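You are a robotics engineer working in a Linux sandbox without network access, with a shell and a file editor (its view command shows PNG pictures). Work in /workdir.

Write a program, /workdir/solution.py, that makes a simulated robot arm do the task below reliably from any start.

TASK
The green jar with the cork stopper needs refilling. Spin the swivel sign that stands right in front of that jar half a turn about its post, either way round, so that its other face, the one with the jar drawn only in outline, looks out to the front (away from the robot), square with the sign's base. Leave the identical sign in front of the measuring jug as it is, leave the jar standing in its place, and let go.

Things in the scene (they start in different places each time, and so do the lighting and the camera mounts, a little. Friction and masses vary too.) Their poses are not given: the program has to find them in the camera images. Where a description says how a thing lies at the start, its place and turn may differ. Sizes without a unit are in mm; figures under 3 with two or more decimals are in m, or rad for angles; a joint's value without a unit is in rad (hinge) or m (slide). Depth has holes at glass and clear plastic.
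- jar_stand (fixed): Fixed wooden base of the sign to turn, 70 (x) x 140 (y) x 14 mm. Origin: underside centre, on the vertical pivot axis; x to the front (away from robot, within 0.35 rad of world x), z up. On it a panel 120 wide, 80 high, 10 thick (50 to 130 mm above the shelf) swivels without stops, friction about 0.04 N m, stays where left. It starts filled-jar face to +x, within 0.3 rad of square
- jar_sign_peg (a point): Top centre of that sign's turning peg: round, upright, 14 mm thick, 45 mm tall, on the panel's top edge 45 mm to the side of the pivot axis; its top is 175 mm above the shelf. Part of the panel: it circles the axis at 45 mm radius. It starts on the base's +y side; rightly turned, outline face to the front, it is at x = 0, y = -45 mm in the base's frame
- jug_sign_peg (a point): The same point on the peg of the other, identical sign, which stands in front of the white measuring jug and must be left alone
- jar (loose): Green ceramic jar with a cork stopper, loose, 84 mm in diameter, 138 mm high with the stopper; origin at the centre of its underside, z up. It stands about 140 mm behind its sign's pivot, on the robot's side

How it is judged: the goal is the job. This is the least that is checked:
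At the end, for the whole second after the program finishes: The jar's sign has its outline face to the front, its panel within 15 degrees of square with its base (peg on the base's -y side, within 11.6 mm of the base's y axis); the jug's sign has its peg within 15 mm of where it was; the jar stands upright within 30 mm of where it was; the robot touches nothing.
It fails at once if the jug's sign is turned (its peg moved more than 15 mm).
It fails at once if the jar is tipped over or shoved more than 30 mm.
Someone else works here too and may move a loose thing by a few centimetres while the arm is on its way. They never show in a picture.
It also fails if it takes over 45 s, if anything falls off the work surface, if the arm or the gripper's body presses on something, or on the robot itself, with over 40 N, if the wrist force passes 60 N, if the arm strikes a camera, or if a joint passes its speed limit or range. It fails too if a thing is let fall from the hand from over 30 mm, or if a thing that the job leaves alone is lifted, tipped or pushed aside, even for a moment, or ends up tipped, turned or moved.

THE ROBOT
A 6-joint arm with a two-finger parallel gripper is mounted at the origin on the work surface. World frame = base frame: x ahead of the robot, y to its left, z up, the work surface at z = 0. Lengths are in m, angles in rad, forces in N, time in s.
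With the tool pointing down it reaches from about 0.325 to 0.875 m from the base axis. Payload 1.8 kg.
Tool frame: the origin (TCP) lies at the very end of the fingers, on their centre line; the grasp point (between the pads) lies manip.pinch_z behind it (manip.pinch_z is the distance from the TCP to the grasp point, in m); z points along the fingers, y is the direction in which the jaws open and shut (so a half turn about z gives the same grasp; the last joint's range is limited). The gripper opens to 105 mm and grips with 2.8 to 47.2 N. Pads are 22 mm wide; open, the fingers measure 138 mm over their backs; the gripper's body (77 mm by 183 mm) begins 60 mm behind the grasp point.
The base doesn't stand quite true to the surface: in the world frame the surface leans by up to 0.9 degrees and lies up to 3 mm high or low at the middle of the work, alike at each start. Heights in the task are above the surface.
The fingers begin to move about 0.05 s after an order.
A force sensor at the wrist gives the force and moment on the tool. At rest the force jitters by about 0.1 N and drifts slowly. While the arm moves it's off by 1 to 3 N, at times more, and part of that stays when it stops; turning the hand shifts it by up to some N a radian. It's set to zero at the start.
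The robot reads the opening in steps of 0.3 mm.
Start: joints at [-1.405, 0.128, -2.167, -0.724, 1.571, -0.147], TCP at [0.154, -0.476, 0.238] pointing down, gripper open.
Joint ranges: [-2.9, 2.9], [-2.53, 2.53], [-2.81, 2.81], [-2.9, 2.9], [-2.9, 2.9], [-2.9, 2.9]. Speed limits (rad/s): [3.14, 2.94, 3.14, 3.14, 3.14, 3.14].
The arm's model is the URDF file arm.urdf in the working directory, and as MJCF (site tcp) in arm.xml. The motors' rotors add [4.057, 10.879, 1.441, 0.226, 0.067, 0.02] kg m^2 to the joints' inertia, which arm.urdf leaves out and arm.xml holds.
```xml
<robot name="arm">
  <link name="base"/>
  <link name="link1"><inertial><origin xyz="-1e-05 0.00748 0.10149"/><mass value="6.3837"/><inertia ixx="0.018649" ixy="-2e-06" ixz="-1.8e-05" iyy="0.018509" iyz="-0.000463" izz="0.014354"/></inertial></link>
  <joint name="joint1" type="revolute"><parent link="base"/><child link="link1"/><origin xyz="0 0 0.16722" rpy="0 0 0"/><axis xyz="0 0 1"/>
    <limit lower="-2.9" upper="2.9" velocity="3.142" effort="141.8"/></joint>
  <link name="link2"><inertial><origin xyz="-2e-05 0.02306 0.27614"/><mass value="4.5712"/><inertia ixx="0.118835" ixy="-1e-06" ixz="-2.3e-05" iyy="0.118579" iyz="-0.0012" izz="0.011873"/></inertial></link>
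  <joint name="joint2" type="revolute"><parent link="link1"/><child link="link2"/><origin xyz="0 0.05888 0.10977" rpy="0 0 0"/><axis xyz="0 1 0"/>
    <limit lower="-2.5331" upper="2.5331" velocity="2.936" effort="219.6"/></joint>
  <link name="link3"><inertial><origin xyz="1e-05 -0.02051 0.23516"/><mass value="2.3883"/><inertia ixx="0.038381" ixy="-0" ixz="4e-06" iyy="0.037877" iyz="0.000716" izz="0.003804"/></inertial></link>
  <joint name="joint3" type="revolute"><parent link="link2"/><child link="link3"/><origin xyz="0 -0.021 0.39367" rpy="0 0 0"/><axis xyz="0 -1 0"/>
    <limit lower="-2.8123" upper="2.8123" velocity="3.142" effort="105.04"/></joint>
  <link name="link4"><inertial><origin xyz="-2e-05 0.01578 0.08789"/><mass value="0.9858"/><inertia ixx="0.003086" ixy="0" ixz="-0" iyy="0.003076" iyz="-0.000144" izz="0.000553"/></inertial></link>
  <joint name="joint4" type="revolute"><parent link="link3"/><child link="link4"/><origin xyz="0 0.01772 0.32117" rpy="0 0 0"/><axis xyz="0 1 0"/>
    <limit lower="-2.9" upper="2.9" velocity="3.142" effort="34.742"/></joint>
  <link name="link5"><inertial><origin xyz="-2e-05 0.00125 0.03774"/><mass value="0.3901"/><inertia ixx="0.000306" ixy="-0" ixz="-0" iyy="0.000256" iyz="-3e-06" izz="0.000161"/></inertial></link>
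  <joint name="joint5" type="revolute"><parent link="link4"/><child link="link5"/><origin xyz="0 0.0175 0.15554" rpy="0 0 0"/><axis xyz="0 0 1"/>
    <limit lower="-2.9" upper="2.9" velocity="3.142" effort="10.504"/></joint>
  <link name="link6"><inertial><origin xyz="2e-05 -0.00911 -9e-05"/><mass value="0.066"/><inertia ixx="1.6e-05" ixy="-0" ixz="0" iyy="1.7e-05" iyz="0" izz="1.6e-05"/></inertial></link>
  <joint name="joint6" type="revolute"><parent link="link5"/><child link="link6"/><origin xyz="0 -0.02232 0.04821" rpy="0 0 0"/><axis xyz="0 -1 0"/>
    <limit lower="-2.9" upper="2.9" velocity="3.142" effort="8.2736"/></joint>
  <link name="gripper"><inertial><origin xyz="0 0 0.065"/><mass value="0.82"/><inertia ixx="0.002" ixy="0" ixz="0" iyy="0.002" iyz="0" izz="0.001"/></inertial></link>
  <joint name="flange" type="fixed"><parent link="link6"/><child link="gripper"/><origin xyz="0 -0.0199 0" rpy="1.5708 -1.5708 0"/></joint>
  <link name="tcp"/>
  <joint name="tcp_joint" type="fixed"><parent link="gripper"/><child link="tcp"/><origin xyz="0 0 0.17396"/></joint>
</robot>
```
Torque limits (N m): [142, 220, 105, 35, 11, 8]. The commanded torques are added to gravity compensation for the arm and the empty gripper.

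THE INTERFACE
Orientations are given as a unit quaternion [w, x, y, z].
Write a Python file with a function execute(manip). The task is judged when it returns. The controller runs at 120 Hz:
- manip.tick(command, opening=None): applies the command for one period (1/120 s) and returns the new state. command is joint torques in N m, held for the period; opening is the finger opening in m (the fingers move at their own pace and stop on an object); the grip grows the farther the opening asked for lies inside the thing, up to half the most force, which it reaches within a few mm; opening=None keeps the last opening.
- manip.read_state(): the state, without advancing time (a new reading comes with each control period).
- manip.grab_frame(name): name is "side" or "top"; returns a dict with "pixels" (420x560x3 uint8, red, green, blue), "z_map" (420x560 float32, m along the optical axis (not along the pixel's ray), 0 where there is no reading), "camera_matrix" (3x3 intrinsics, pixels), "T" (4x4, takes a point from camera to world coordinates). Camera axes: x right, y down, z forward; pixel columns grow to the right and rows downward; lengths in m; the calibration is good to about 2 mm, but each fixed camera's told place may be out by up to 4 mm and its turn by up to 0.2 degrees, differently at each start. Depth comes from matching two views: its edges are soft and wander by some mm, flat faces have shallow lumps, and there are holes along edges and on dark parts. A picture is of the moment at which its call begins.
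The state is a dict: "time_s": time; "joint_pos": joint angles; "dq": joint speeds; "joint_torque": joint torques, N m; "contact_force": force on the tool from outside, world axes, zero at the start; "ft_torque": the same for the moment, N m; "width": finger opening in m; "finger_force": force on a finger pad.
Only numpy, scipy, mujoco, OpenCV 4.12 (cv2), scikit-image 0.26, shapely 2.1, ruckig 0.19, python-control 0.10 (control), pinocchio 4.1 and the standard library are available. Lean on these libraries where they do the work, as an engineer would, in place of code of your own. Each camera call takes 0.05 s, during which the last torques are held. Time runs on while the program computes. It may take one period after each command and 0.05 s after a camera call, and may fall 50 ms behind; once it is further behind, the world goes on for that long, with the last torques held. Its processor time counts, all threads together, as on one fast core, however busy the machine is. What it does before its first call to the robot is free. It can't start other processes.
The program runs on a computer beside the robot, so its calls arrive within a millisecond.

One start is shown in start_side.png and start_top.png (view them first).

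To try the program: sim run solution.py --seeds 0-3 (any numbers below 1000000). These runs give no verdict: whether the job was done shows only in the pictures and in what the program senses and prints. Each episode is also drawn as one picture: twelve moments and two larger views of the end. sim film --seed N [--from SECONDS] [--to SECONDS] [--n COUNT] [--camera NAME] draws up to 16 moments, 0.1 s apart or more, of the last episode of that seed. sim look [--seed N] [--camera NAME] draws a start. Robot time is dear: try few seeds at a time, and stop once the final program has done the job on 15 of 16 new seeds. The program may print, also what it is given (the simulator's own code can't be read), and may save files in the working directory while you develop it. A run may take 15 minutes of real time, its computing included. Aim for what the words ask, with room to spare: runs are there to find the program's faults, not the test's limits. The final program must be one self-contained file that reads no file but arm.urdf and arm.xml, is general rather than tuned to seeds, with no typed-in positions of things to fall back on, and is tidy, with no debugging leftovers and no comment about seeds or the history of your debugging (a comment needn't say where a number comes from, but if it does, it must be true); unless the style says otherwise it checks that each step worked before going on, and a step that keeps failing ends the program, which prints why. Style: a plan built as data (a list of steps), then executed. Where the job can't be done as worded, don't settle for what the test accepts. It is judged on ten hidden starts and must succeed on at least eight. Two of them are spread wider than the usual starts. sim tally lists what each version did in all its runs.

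View /workdir/start_side.png

View /workdir/start_top.png

```bash
cd /workdir; ls -la; cat arm.xml; sim --help; nproc
```

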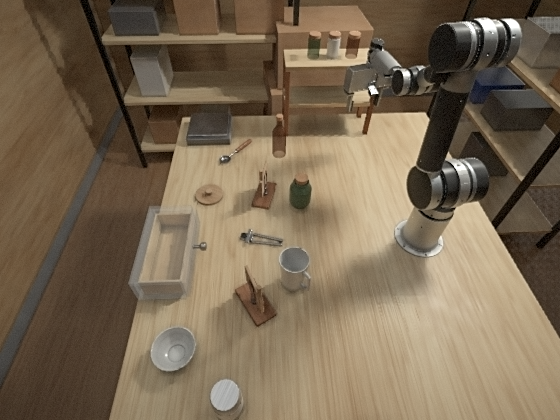

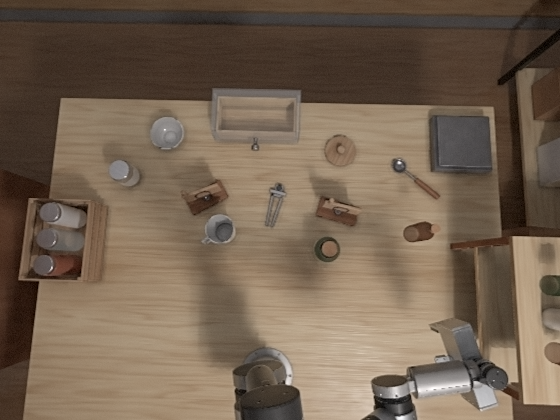

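```text
total 644
drwxr-xr-x  3 agent agent   4096 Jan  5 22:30 .
drwxr-xr-x 23 root  root    4096 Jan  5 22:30 ..
-rw-r--r--  1 agent agent   3051 Jan  1  1970 arm.urdf
-rw-r--r--  1 agent agent   2089 Jan  1  1970 arm.xml
drwxr-xr-x  2 agent agent   4096 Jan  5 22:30 pics
-rw-r--r--  1 agent agent 336873 Jan  1  1970 start_side.png
-rw-r--r--  1 agent agent 298670 Jan  1  1970 start_top.png
<mujoco model="arm">
  <compiler angle="radian" eulerseq="XYZ"/>
  <worldbody>
    <body name="link1" pos="0 0 0.16722" euler="0 0 0">
      <joint name="joint1" axis="0 0 1" range="-2.9 2.9" armature="4.06"/>
      <inertial pos="-1e-05 0.00748 0.10149" mass="6.3837" fullinertia="0.018649 0.018509 0.014354 -2e-06 -1.8e-05 -0.000463"/>
      <body name="link2" pos="0 0.05888 0.10977" euler="0 0 0">
        <joint name="joint2" axis="0 1 0" range="-2.5331 2.5331" armature="10.9"/>
        <inertial pos="-2e-05 0.02306 0.27614" mass="4.5712" fullinertia="0.118835 0.118579 0.011873 -1e-06 -2.3e-05 -0.0012"/>
        <body name="link3" pos="0 -0.021 0.39367" euler="0 0 0">
          <joint name="joint3" axis="0 -1 0" range="-2.8123 2.8123" armature="1.44"/>
          <inertial pos="1e-05 -0.02051 0.23516" mass="2.3883" fullinertia="0.038381 0.037877 0.003804 -0 4e-06 0.000716"/>
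          <body name="link4" pos="0 0.01772 0.32117" euler="0 0 0">
            <joint name="joint4" axis="0 1 0" range="-2.9 2.9" armature="0.226"/>
            <inertial pos="-2e-05 0.01578 0.08789" mass="0.9858" fullinertia="0.003086 0.003076 0.000553 0 -0 -0.000144"/>
            <body name="link5" pos="0 0.0175 0.15554" euler="0 0 0">
              <joint name="joint5" axis="0 0 1" range="-2.9 2.9" armature="0.0666"/>
              <inertial pos="-2e-05 0.00125 0.03774" mass="0.3901" fullinertia="0.000306 0.000256 0.000161 -0 -0 -3e-06"/>
              <body name="link6" pos="0 -0.02232 0.04821" euler="0 0 0">
                <joint name="joint6" axis="0 -1 0" range="-2.9 2.9" armature="0.0197"/>
                <inertial pos="2e-05 -0.00911 -9e-05" mass="0.066" fullinertia="1.6e-05 1.7e-05 1.6e-05 -0 0 0"/>
                <body name="gripper" pos="0 -0.0199 0" euler="1.5708 -1.5708 0">
                  <inertial pos="0 0 0.065" mass="0.82" diaginertia="0.002 0.002 0.001"/>
                  <site name="tcp" pos="0 0 0.17396"/>
                </body>
              </body>
            </body>
          </body>
        </body>
      </body>
    </body>
  </worldbody>
</mujoco>usage: sim [-h] {run,look,film,tally} ...

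positional arguments:
  {run,look,film,tally}

options:
  -h, --help            show this help message and exit
4
```

```bash
cd /workdir; sim run --help; sim look --help; mkdir -p data; cat > capture.py <<'E'
import numpy as np, pickle, os
def execute(manip):
    s=manip.read_state()
    print(s, manip.pinch_z, [a for a in dir(manip) if not a.startswith('_')])
    fr=[(n,manip.grab_frame(n)) for n in ("top","side")*3]
    print(manip.read_state())
    k=len(os.listdir('/workdir/data'))
    pickle.dump(fr,open('/workdir/data/f_%08d.pkl'%int(abs(fr[0][1]['T'][0,3])*1e8),'wb'))
    print(int(abs(fr[0][1]['T'][0,3])*1e8), fr[0][1]['T'],fr[1][1]['T'],fr[0][1]['camera_matrix'],fr[1][1]['camera_matrix'])
E
sim run capture.py --seeds 0-5; ls data pics
```

```text
usage: sim run [-h] [--seeds SEEDS] [--film] program

positional arguments:
  program

options:
  -h, --help     show this help message and exit
  --seeds SEEDS
  --film
usage: sim look [-h] [--seed SEED] [--camera CAMERA]

options:
  -h, --help       show this help message and exit
  --seed SEED
  --camera CAMERA
seed 0: ran (1.6 s)
  peaks (forces smoothed over 0.04 s; joint_speed as a share of its limit): {'wrist_N': 0.03, 'joint_speed': 0.0}
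  printed:
    {'time_s': 0.0, 'joint_pos': array([-1.40470686,  0.12879541, -2.16789952, -0.72373266,  1.57079587,
           -0.14670485]), 'dq': array([ 7.89746255e-04, -4.56587767e-04, -1.59520862e-03, -6.59523397e-04,
           -1.31441564e-03, -5.09013775e-05]), 'joint_torque': array([ 1.48638637e-01, -1.64662186e+01,  1.27737416e+01, -3.31646313e+00,
            4.35480586e-03,  7.62956335e-03]), 'contact_force': array([0., 0., 0.]), 'ft_torque': array([-6.93017145e-05, -9.75097264e-04,  5.89846476e-04]), 'finger_force': 0.0, 'width': 0.10529400000000001} 0.0115 ['MotionError', 'grab_frame', 'pinch_z', 'read_state', 'tick']
    {'time_s': 0.3, 'joint_pos': array([-1.40470414,  0.12879775, -2.16789888, -0.72373445,  1.5707953 ,
           -0.14670169]), 'dq': array([ 2.20596755e-04, -8.31275929e-04, -9.07844304e-05,  3.39412167e-04,
            6.37343049e-04,  9.96173270e-05]), 'joint_torque': array([ 1.29549065e-01, -1.65128657e+01,  1.28979328e+01, -3.36120386e+00,
            1.54203306e-02, -7.53600850e-03]), 'contact_force': array([-0.05938316,  0.00803843, -0.03023782]), 'ft_torque': array([-0.00282176, -0.00024221, -0.00645753]), 'finger_force': 0.0, 'width': 0.10529400000000001}
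    36387466 [[ 0.0123759  -0.99182948  0.12696896  0.36387466]
     [-0.99989417 -0.01130416  0.00915807 -0.03775663]
     [-0.00764796 -0.12706886 -0.99186441  1.26765493]
     [ 0.          0.          0.          1.        ]] [[-0.99852849  0.03421827 -0.04207087  0.56318308]
     [ 0.05325654  0.76505823 -0.64175513  0.71476334]
     [ 0.01022692 -0.64305133 -0.76575479  1.0100184 ]
     [ 0.          0.          0.          1.        ]] [[365.0232338    0.         270.90029404]
     [  0.         365.0232338  210.72160816]
     [  0.           0.           1.        ]] [[342.12482331   0.         276.68252465]
     [  0.         342.12482331 209.28514255]
     [  0.           0.           1.        ]]
seed 1: ran (1.6 s)
  peaks (forces smoothed over 0.04 s; joint_speed as a share of its limit): {'wrist_N': 0.03, 'joint_speed': 0.0}
  printed:
    {'time_s': 0.0, 'joint_pos': array([-1.40470459,  0.12879749, -2.16790268, -0.72373492,  1.57079652,
           -0.14669885]), 'dq': array([-2.96295244e-04,  3.08995747e-04, -1.36357469e-03, -7.12561515e-05,
            1.70769885e-03,  1.31943359e-03]), 'joint_torque': array([  0.15271923, -16.49089396,  12.7830549 ,  -3.31366862,
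             0.0251486 ,   0.0176259 ]), 'contact_force': array([0., 0., 0.]), 'ft_torque': array([0.01130193, 0.00753419, 0.00425869]), 'finger_force': 0.0, 'width': 0.10529400000000001} 0.0115 ['MotionError', 'grab_frame', 'pinch_z', 'read_state', 'tick']
    {'time_s': 0.3, 'joint_pos': array([-1.40470608,  0.12879414, -2.16789944, -0.7237318 ,  1.5707942 ,
           -0.14670054]), 'dq': array([-1.72521291e-03, -9.67788080e-05, -1.12922139e-04, -4.78810227e-04,
           -1.22873551e-04, -6.30740806e-05]), 'joint_torque': array([ 1.39589448e-01, -1.65000158e+01,  1.29209808e+01, -3.38748445e+00,
           -1.07813701e-02, -9.97118303e-03]), 'contact_force': array([-0.08967229, -0.05675488,  0.00484622]), 'ft_torque': array([-4.63639752e-03, -1.10555803e-05, -5.87368810e-03]), 'finger_force': 0.0, 'width': 0.10529400000000001}
    36549373 [[ 0.01443297 -0.9912423   0.13126456  0.36549373]
     [-0.99970417 -0.01687559 -0.01751507 -0.01770815]
     [ 0.01957684 -0.13097293 -0.99119263  1.25126298]
     [ 0.          0.          0.          1.        ]] [[-0.99528827  0.06567971 -0.07132623  0.57954651]
     [ 0.09623864  0.75875158 -0.64423145  0.71244119]
     [ 0.01180595 -0.64806034 -0.76149748  1.00536924]
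     [ 0.          0.          0.          1.        ]] [[365.0232338    0.         270.90029404]
     [  0.         365.0232338  210.72160816]
     [  0.           0.           1.        ]] [[342.12482331   0.         276.68252465]
     [  0.         342.12482331 209.28514255]
     [  0.           0.           1.        ]]
seed 2: ran (1.6 s)
  peaks (forces smoothed over 0.04 s; joint_speed as a share of its limit): {'wrist_N': 0.03, 'joint_speed': 0.0}
  printed:
    {'time_s': 0.0, 'joint_pos': array([-1.40470153,  0.12879757, -2.16790122, -0.72373287,  1.57079405,
           -0.14669703]), 'dq': array([-0.00049214, -0.00067155,  0.00097624,  0.00056075,  0.00094672,
           -0.0012057 ]), 'joint_torque': array([ 1.48706236e-01, -1.65074810e+01,  1.27730062e+01, -3.31683826e+00,
            6.06225491e-03, -1.34520708e-02]), 'contact_force': array([0., 0., 0.]), 'ft_torque': array([-0.0001735 ,  0.00164192,  0.00123816]), 'finger_force': 0.0, 'width': 0.10529400000000001} 0.0115 ['MotionError', 'grab_frame', 'pinch_z', 'read_state', 'tick']
    {'time_s': 0.3, 'joint_pos': array([-1.4047036 ,  0.12879982, -2.16790335, -0.72373527,  1.5707965 ,
           -0.14670212]), 'dq': array([ 0.00040698, -0.00017529,  0.00024457, -0.00123891, -0.00026233,
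            0.00117329]), 'joint_torque': array([ 1.54068655e-01, -1.64902327e+01,  1.29345192e+01, -3.38309347e+00,
           -2.16731922e-04, -5.95866246e-02]), 'contact_force': array([ 0.05763847, -0.09289792, -0.00997924]), 'ft_torque': array([ 0.0166036 ,  0.0053297 , -0.01043667]), 'finger_force': 0.0, 'width': 0.10529400000000001}
    36154547 [[ 0.00220547 -0.99225179  0.12422364  0.36154547]
     [-0.99927593  0.00253167  0.03796318 -0.04540207]
     [-0.03798353 -0.12421742 -0.99152775  1.25011131]
     [ 0.          0.          0.          1.        ]] [[-0.99873175  0.01765058 -0.04715232  0.5640952 ]
     [ 0.04390114  0.76380461 -0.6439528   0.7220579 ]
     [ 0.02464902 -0.64520615 -0.7636108   1.01341423]
     [ 0.          0.          0.          1.        ]] [[365.0232338    0.         270.90029404]
     [  0.         365.0232338  210.72160816]
     [  0.           0.           1.        ]] [[342.12482331   0.         276.68252465]
     [  0.         342.12482331 209.28514255]
     [  0.           0.           1.        ]]
seed 3: ran (1.6 s)
  peaks (forces smoothed over 0.04 s; joint_speed as a share of its limit): {'wrist_N': 0.03, 'joint_speed': 0.0}
  printed:
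    {'time_s': 0.0, 'joint_pos': array([-1.40470373,  0.12879716, -2.16790349, -0.72373313,  1.57079957,
           -0.14670004]), 'dq': array([-0.00075078,  0.00081684,  0.00014941,  0.00087337, -0.00031515,
           -0.00083689]), 'joint_torque': array([ 1.32956811e-01, -1.65353488e+01,  1.27687669e+01, -3.29572714e+00,
            1.49419210e-02, -2.59586025e-03]), 'contact_force': array([0., 0., 0.]), 'ft_torque': array([-0.00889738,  0.00139358,  0.0067827 ]), 'finger_force': 0.0, 'width': 0.10529400000000001} 0.0115 ['MotionError', 'grab_frame', 'pinch_z', 'read_state', 'tick']
    {'time_s': 0.3, 'joint_pos': array([-1.40470538,  0.1287989 , -2.167902  , -0.72373159,  1.57079755,
           -0.14670177]), 'dq': array([ 5.68143641e-04,  4.15431730e-04, -7.21593327e-05,  5.51455142e-04,
            9.88322263e-04,  5.36137783e-04]), 'joint_torque': array([ 1.47069173e-01, -1.65479054e+01,  1.28959606e+01, -3.38466630e+00,
            1.89382575e-02, -3.56017976e-03]), 'contact_force': array([-0.04387986,  0.04311943, -0.0405515 ]), 'ft_torque': array([ 0.011518  , -0.00435583, -0.00635293]), 'finger_force': 0.0, 'width': 0.10529400000000001}
    39111415 [[ 0.01467794 -0.99616402  0.08626586  0.39111416]
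     [-0.99979783 -0.01343606  0.01495909 -0.04929834]
     [-0.01374263 -0.08646799 -0.99615984  1.28303226]
     [ 0.          0.          0.          1.        ]] [[-0.9965482   0.04873918 -0.06720247  0.58053784]
     [ 0.08029915  0.77133749 -0.63134025  0.72341736]
     [ 0.02106478 -0.6345573  -0.77258871  1.00171156]
     [ 0.          0.          0.          1.        ]] [[365.0232338    0.         270.90029404]
     [  0.         365.0232338  210.72160816]
     [  0.           0.           1.        ]] [[342.12482331   0.         276.68252465]
     [  0.         342.12482331 209.28514255]
     [  0.           0.           1.        ]]
seed 4: ran (1.6 s)
  peaks (forces smoothed over 0.04 s; joint_speed as a share of its limit): {'wrist_N': 0.03, 'joint_speed': 0.0}
  printed:
    {'time_s': 0.0, 'joint_pos': array([-1.40470405,  0.12879758, -2.16790186, -0.72373131,  1.57079699,
           -0.1467002 ]), 'dq': array([-0.00016724,  0.00040404, -0.00046917, -0.00070692, -0.00072977,
            0.00032268]), 'joint_torque': array([ 1.45424573e-01, -1.65220812e+01,  1.27686826e+01, -3.30937604e+00,
           -1.07662621e-02, -1.01945873e-02]), 'contact_force': array([0., 0., 0.]), 'ft_torque': array([ 0.00157833, -0.002952  ,  0.01381389]), 'finger_force': 0.0, 'width': 0.10529400000000001} 0.0115 ['MotionError', 'grab_frame', 'pinch_z', 'read_state', 'tick']
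    {'time_s': 0.3, 'joint_pos': array([-1.40470653,  0.12879912, -2.16790535, -0.72373128,  1.57079629,
           -0.14670155]), 'dq': array([-1.25890574e-03, -1.31434355e-04, -6.98098895e-04, -8.36890839e-05,
            1.12023165e-03,  2.09862153e-04]), 'joint_torque': array([ 1.41737227e-01, -1.65247551e+01,  1.29227092e+01, -3.37226253e+00,
            8.02540493e-03,  1.16904435e-02]), 'contact_force': array([ 0.0915031 , -0.13064761,  0.00633764]), 'ft_torque': array([ 0.00260194, -0.0040499 , -0.00963162]), 'finger_force': 0.0, 'width': 0.10529400000000001}
    38209104 [[-0.02591513 -0.99164455  0.12637043  0.38209105]
     [-0.99960288  0.02710517  0.00770636 -0.04678257]
     [-0.01106726 -0.12612054 -0.99195319  1.27548403]
     [ 0.          0.          0.          1.        ]] [[-0.9994075   0.02382278 -0.02484182  0.55615333]
     [ 0.0342173   0.76564012 -0.64235845  0.72462541]
     [ 0.00371713 -0.64282788 -0.76600163  1.00381676]
     [ 0.          0.          0.          1.        ]] [[365.0232338    0.         270.90029404]
     [  0.         365.0232338  210.72160816]
     [  0.           0.           1.        ]] [[342.12482331   0.         276.68252465]
     [  0.         342.12482331 209.28514255]
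     [  0.           0.           1.        ]]
seed 5: ran (1.6 s)
  peaks (forces smoothed over 0.04 s; joint_speed as a share of its limit): {'wrist_N': 0.03, 'joint_speed': 0.0}
  printed:
    {'time_s': 0.0, 'joint_pos': array([-1.40470356,  0.12879518, -2.16790245, -0.72373659,  1.57079742,
           -0.14670305]), 'dq': array([ 4.31154377e-04,  1.68962298e-03, -7.88127634e-04, -1.40762337e-03,
            4.79130157e-04, -7.55943757e-05]), 'joint_torque': array([ 1.47285872e-01, -1.65565693e+01,  1.27498350e+01, -3.30070300e+00,
           -1.58167196e-02,  8.86325403e-03]), 'contact_force': array([0., 0., 0.]), 'ft_torque': array([-0.01329436, -0.00467577, -0.00113419]), 'finger_force': 0.0, 'width': 0.10529400000000001} 0.0115 ['MotionError', 'grab_frame', 'pinch_z', 'read_state', 'tick']
    {'time_s': 0.3, 'joint_pos': array([-1.40470194,  0.12879759, -2.16790691, -0.72373496,  1.5707931 ,
           -0.14669865]), 'dq': array([-1.53766252e-03, -7.65337128e-04,  3.32467098e-04,  8.11365747e-04,
           -7.85416342e-05,  4.09499355e-04]), 'joint_torque': array([  0.14632518, -16.49972061,  12.91140962,  -3.37599681,
            -0.0223116 ,  -0.02994503]), 'contact_force': array([ 0.03757273, -0.00899438, -0.03149608]), 'ft_torque': array([ 0.00284238, -0.00347415, -0.00588663]), 'finger_force': 0.0, 'width': 0.10529400000000001}
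    36870637 [[-5.52146824e-03 -9.93112907e-01  1.17031051e-01  3.68706376e-01]
     [-9.99982925e-01  5.70748933e-03  1.25443081e-03 -3.82479616e-02]
     [-1.91374490e-03 -1.17022126e-01 -9.93127464e-01  1.28282189e+00]
     [ 0.00000000e+00  0.00000000e+00  0.00000000e+00  1.00000000e+00]] [[-0.99507313  0.07541666 -0.06435672  0.57081707]
     [ 0.09912809  0.76830808 -0.63235774  0.71205859]
     [ 0.00175548 -0.63562176 -0.77199864  1.02265903]
     [ 0.          0.          0.          1.        ]] [[365.0232338    0.         270.90029404]
     [  0.         365.0232338  210.72160816]
     [  0.           0.           1.        ]] [[342.12482331   0.         276.68252465]
     [  0.         342.12482331 209.28514255]
     [  0.           0.           1.        ]]
6 run
data:
f_36154547.pkl
f_36387466.pkl
f_36549373.pkl
f_36870637.pkl
f_38209104.pkl
f_39111415.pkl

pics:
```

```bash
cd /workdir/data; i=0; for k in 36387466 36549373 36154547 39111415 38209104 36870637; do mv f_$k.pkl s$i.pkl; i=$((i+1)); done; cd ..
cat > viz.py <<'E'
import numpy as np,pickle,cv2
rows=[]
for i in range(6):
    fr=pickle.load(open(f'data/s{i}.pkl','rb'))
    rows.append(np.hstack([fr[0][1]['pixels'],fr[1][1]['pixels']]))
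    a,b=fr[0][1]['z_map'],fr[2][1]['z_map'];m=(a>0)&(b>0);print(np.std((a-b)[m]),np.median(abs(a-b)[m]),(a==0).mean())
im=np.vstack([np.hstack(rows[i:i+2]) for i in (0,2,4)])
cv2.imwrite('pics/all.png',im[...,::-1])
E
python3 viz.py; python3 -c "import matplotlib; print(matplotlib.__version__)"
```

View /workdir/pics/all.png

```text
0.006489 0.003028512 0.058656462585034014
0.0060588224 0.0029104948 0.057848639455782315
0.006288507 0.0029571056 0.056152210884353744
0.0061207693 0.003042698 0.05897959183673469
0.006648641 0.003127575 0.05752125850340136
0.0066074682 0.0030858517 0.05869472789115646
3.11.2
```

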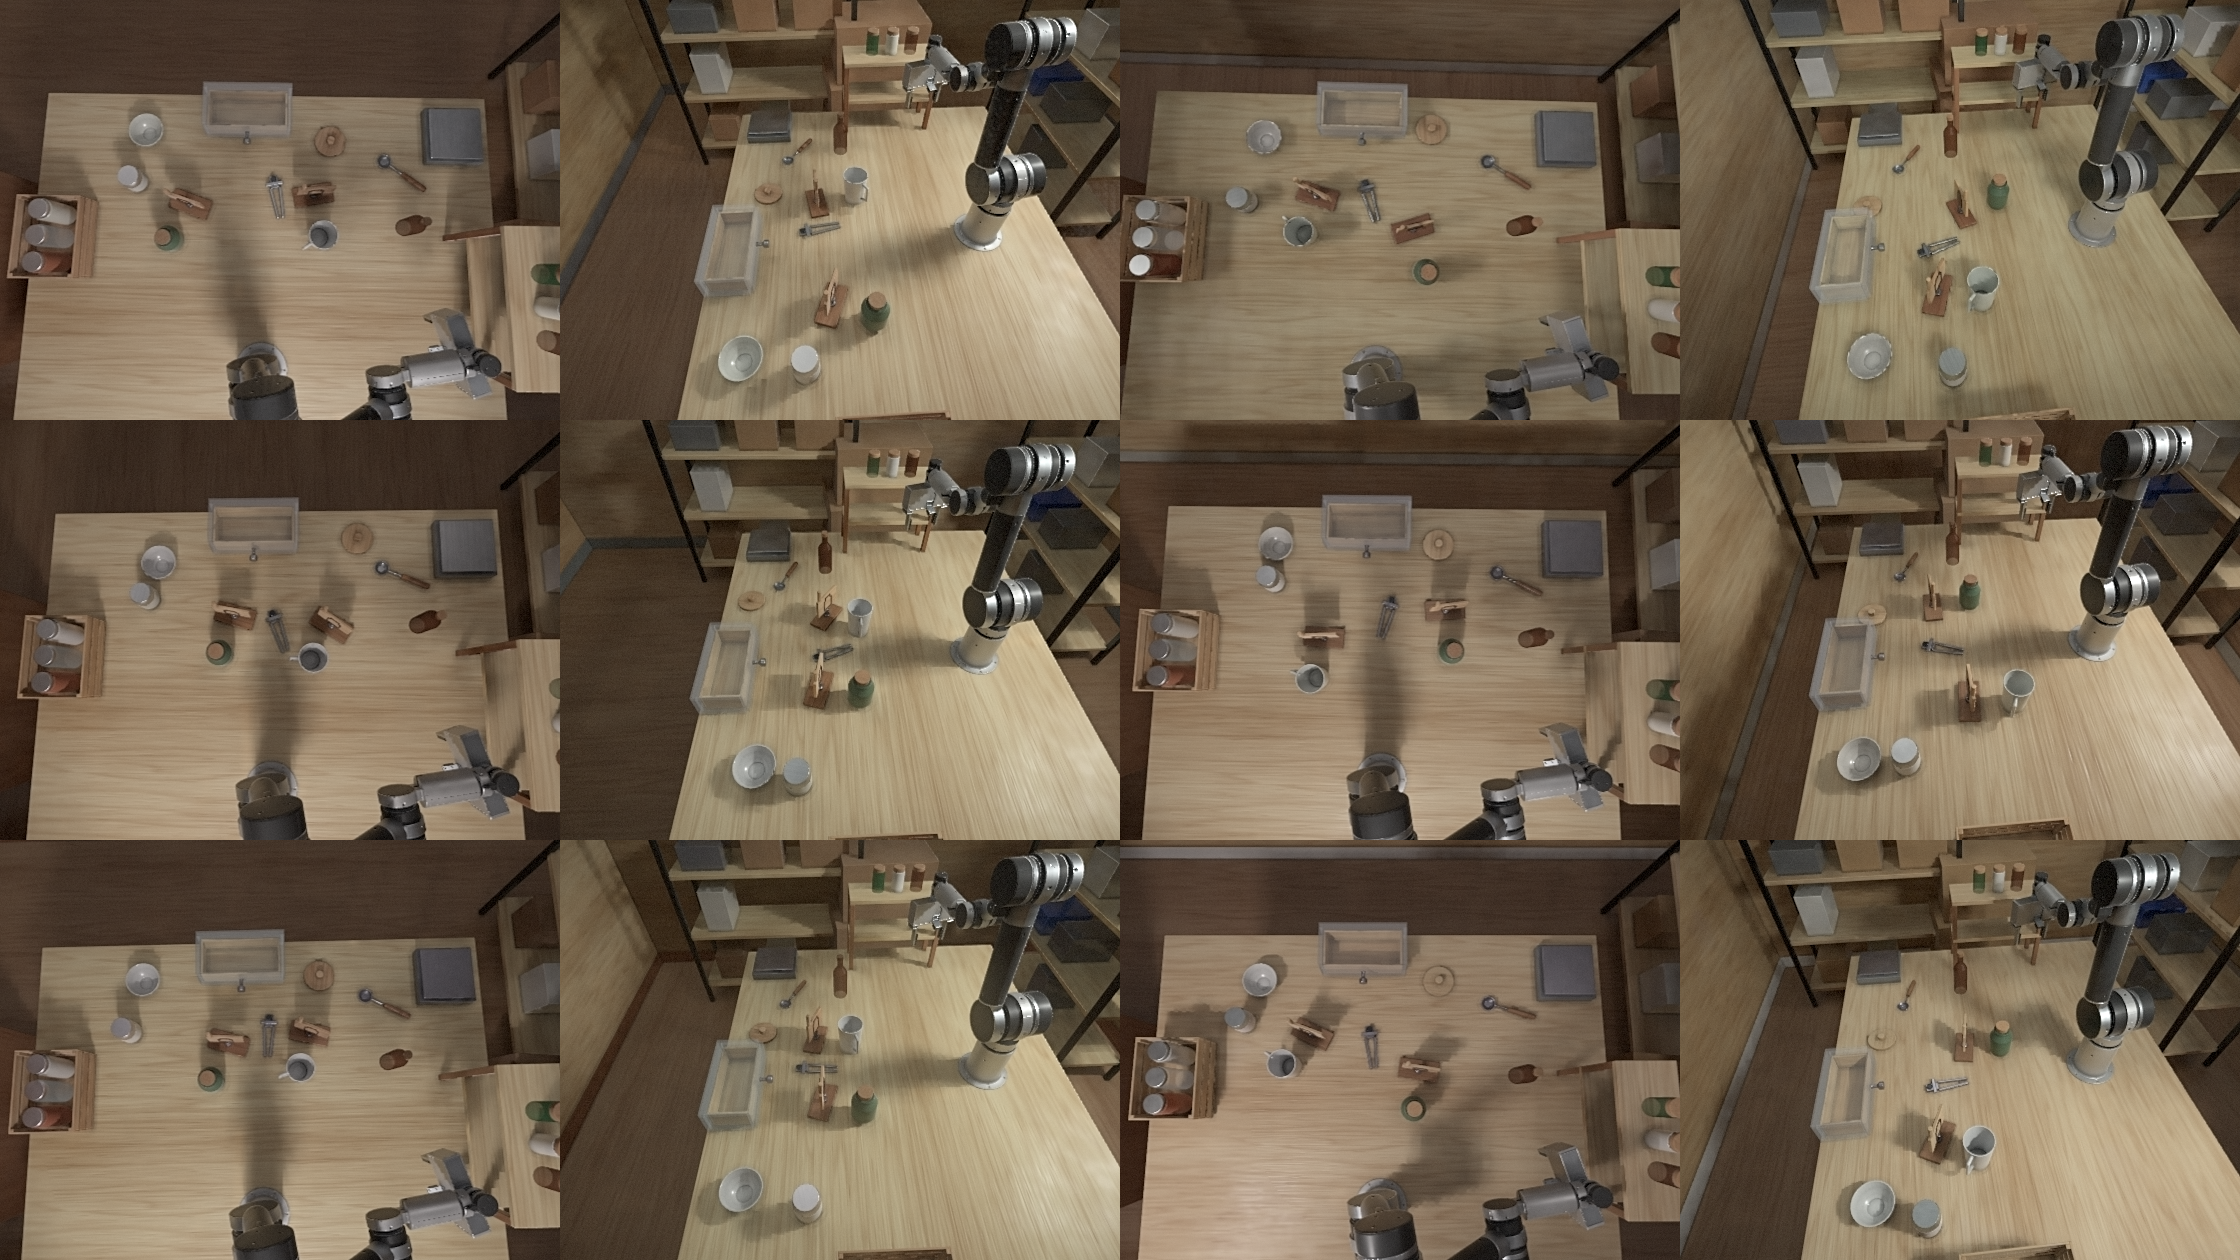

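```bash
cd /workdir; cat > viz.py <<'E'
import numpy as np,pickle,cv2,warnings
warnings.simplefilter('ignore')
import matplotlib.pyplot as plt
def load(i,n):
    fr=[f for k,f in pickle.load(open(f'data/s{i}.pkl','rb')) if k==n]
    rgb=np.mean([f['pixels'] for f in fr],0)
    z=np.array([f['z_map'] for f in fr]);z[z==0]=np.nan;z=np.nanmedian(z,0)
    K,T=fr[0]['camera_matrix'],fr[0]['T']
    v,u=np.mgrid[:420,:560]
    P=np.stack([(u-K[0,2])/K[0,0]*z,(v-K[1,2])/K[1,1]*z,z],-1)@T[:3,:3].T+T[:3,3]
    return rgb,P
if __name__=='__main__':
  c={0:((185,210),(280,305)),1:((297,235),(290,205)),2:((232,205),(268,265)),3:((327,198),(262,180))}
  fig,ax=plt.subplots(4,4,figsize=(18,18))
  for i in c:
    for j,n in enumerate(('top','side')):
        rgb,P=load(i,n);u,v=c[i][j];s=np.s_[v-40:v+40,u-40:u+40]
        ax[i,2*j].imshow(rgb[s]/220);ax[i,2*j+1].imshow(P[s][...,2],vmin=-.01,vmax=.18,cmap='turbo')
  plt.tight_layout();plt.savefig('pics/z.png',dpi=90)
E
python3 viz.py 2>/dev/null
```

View /workdir/pics/z.png

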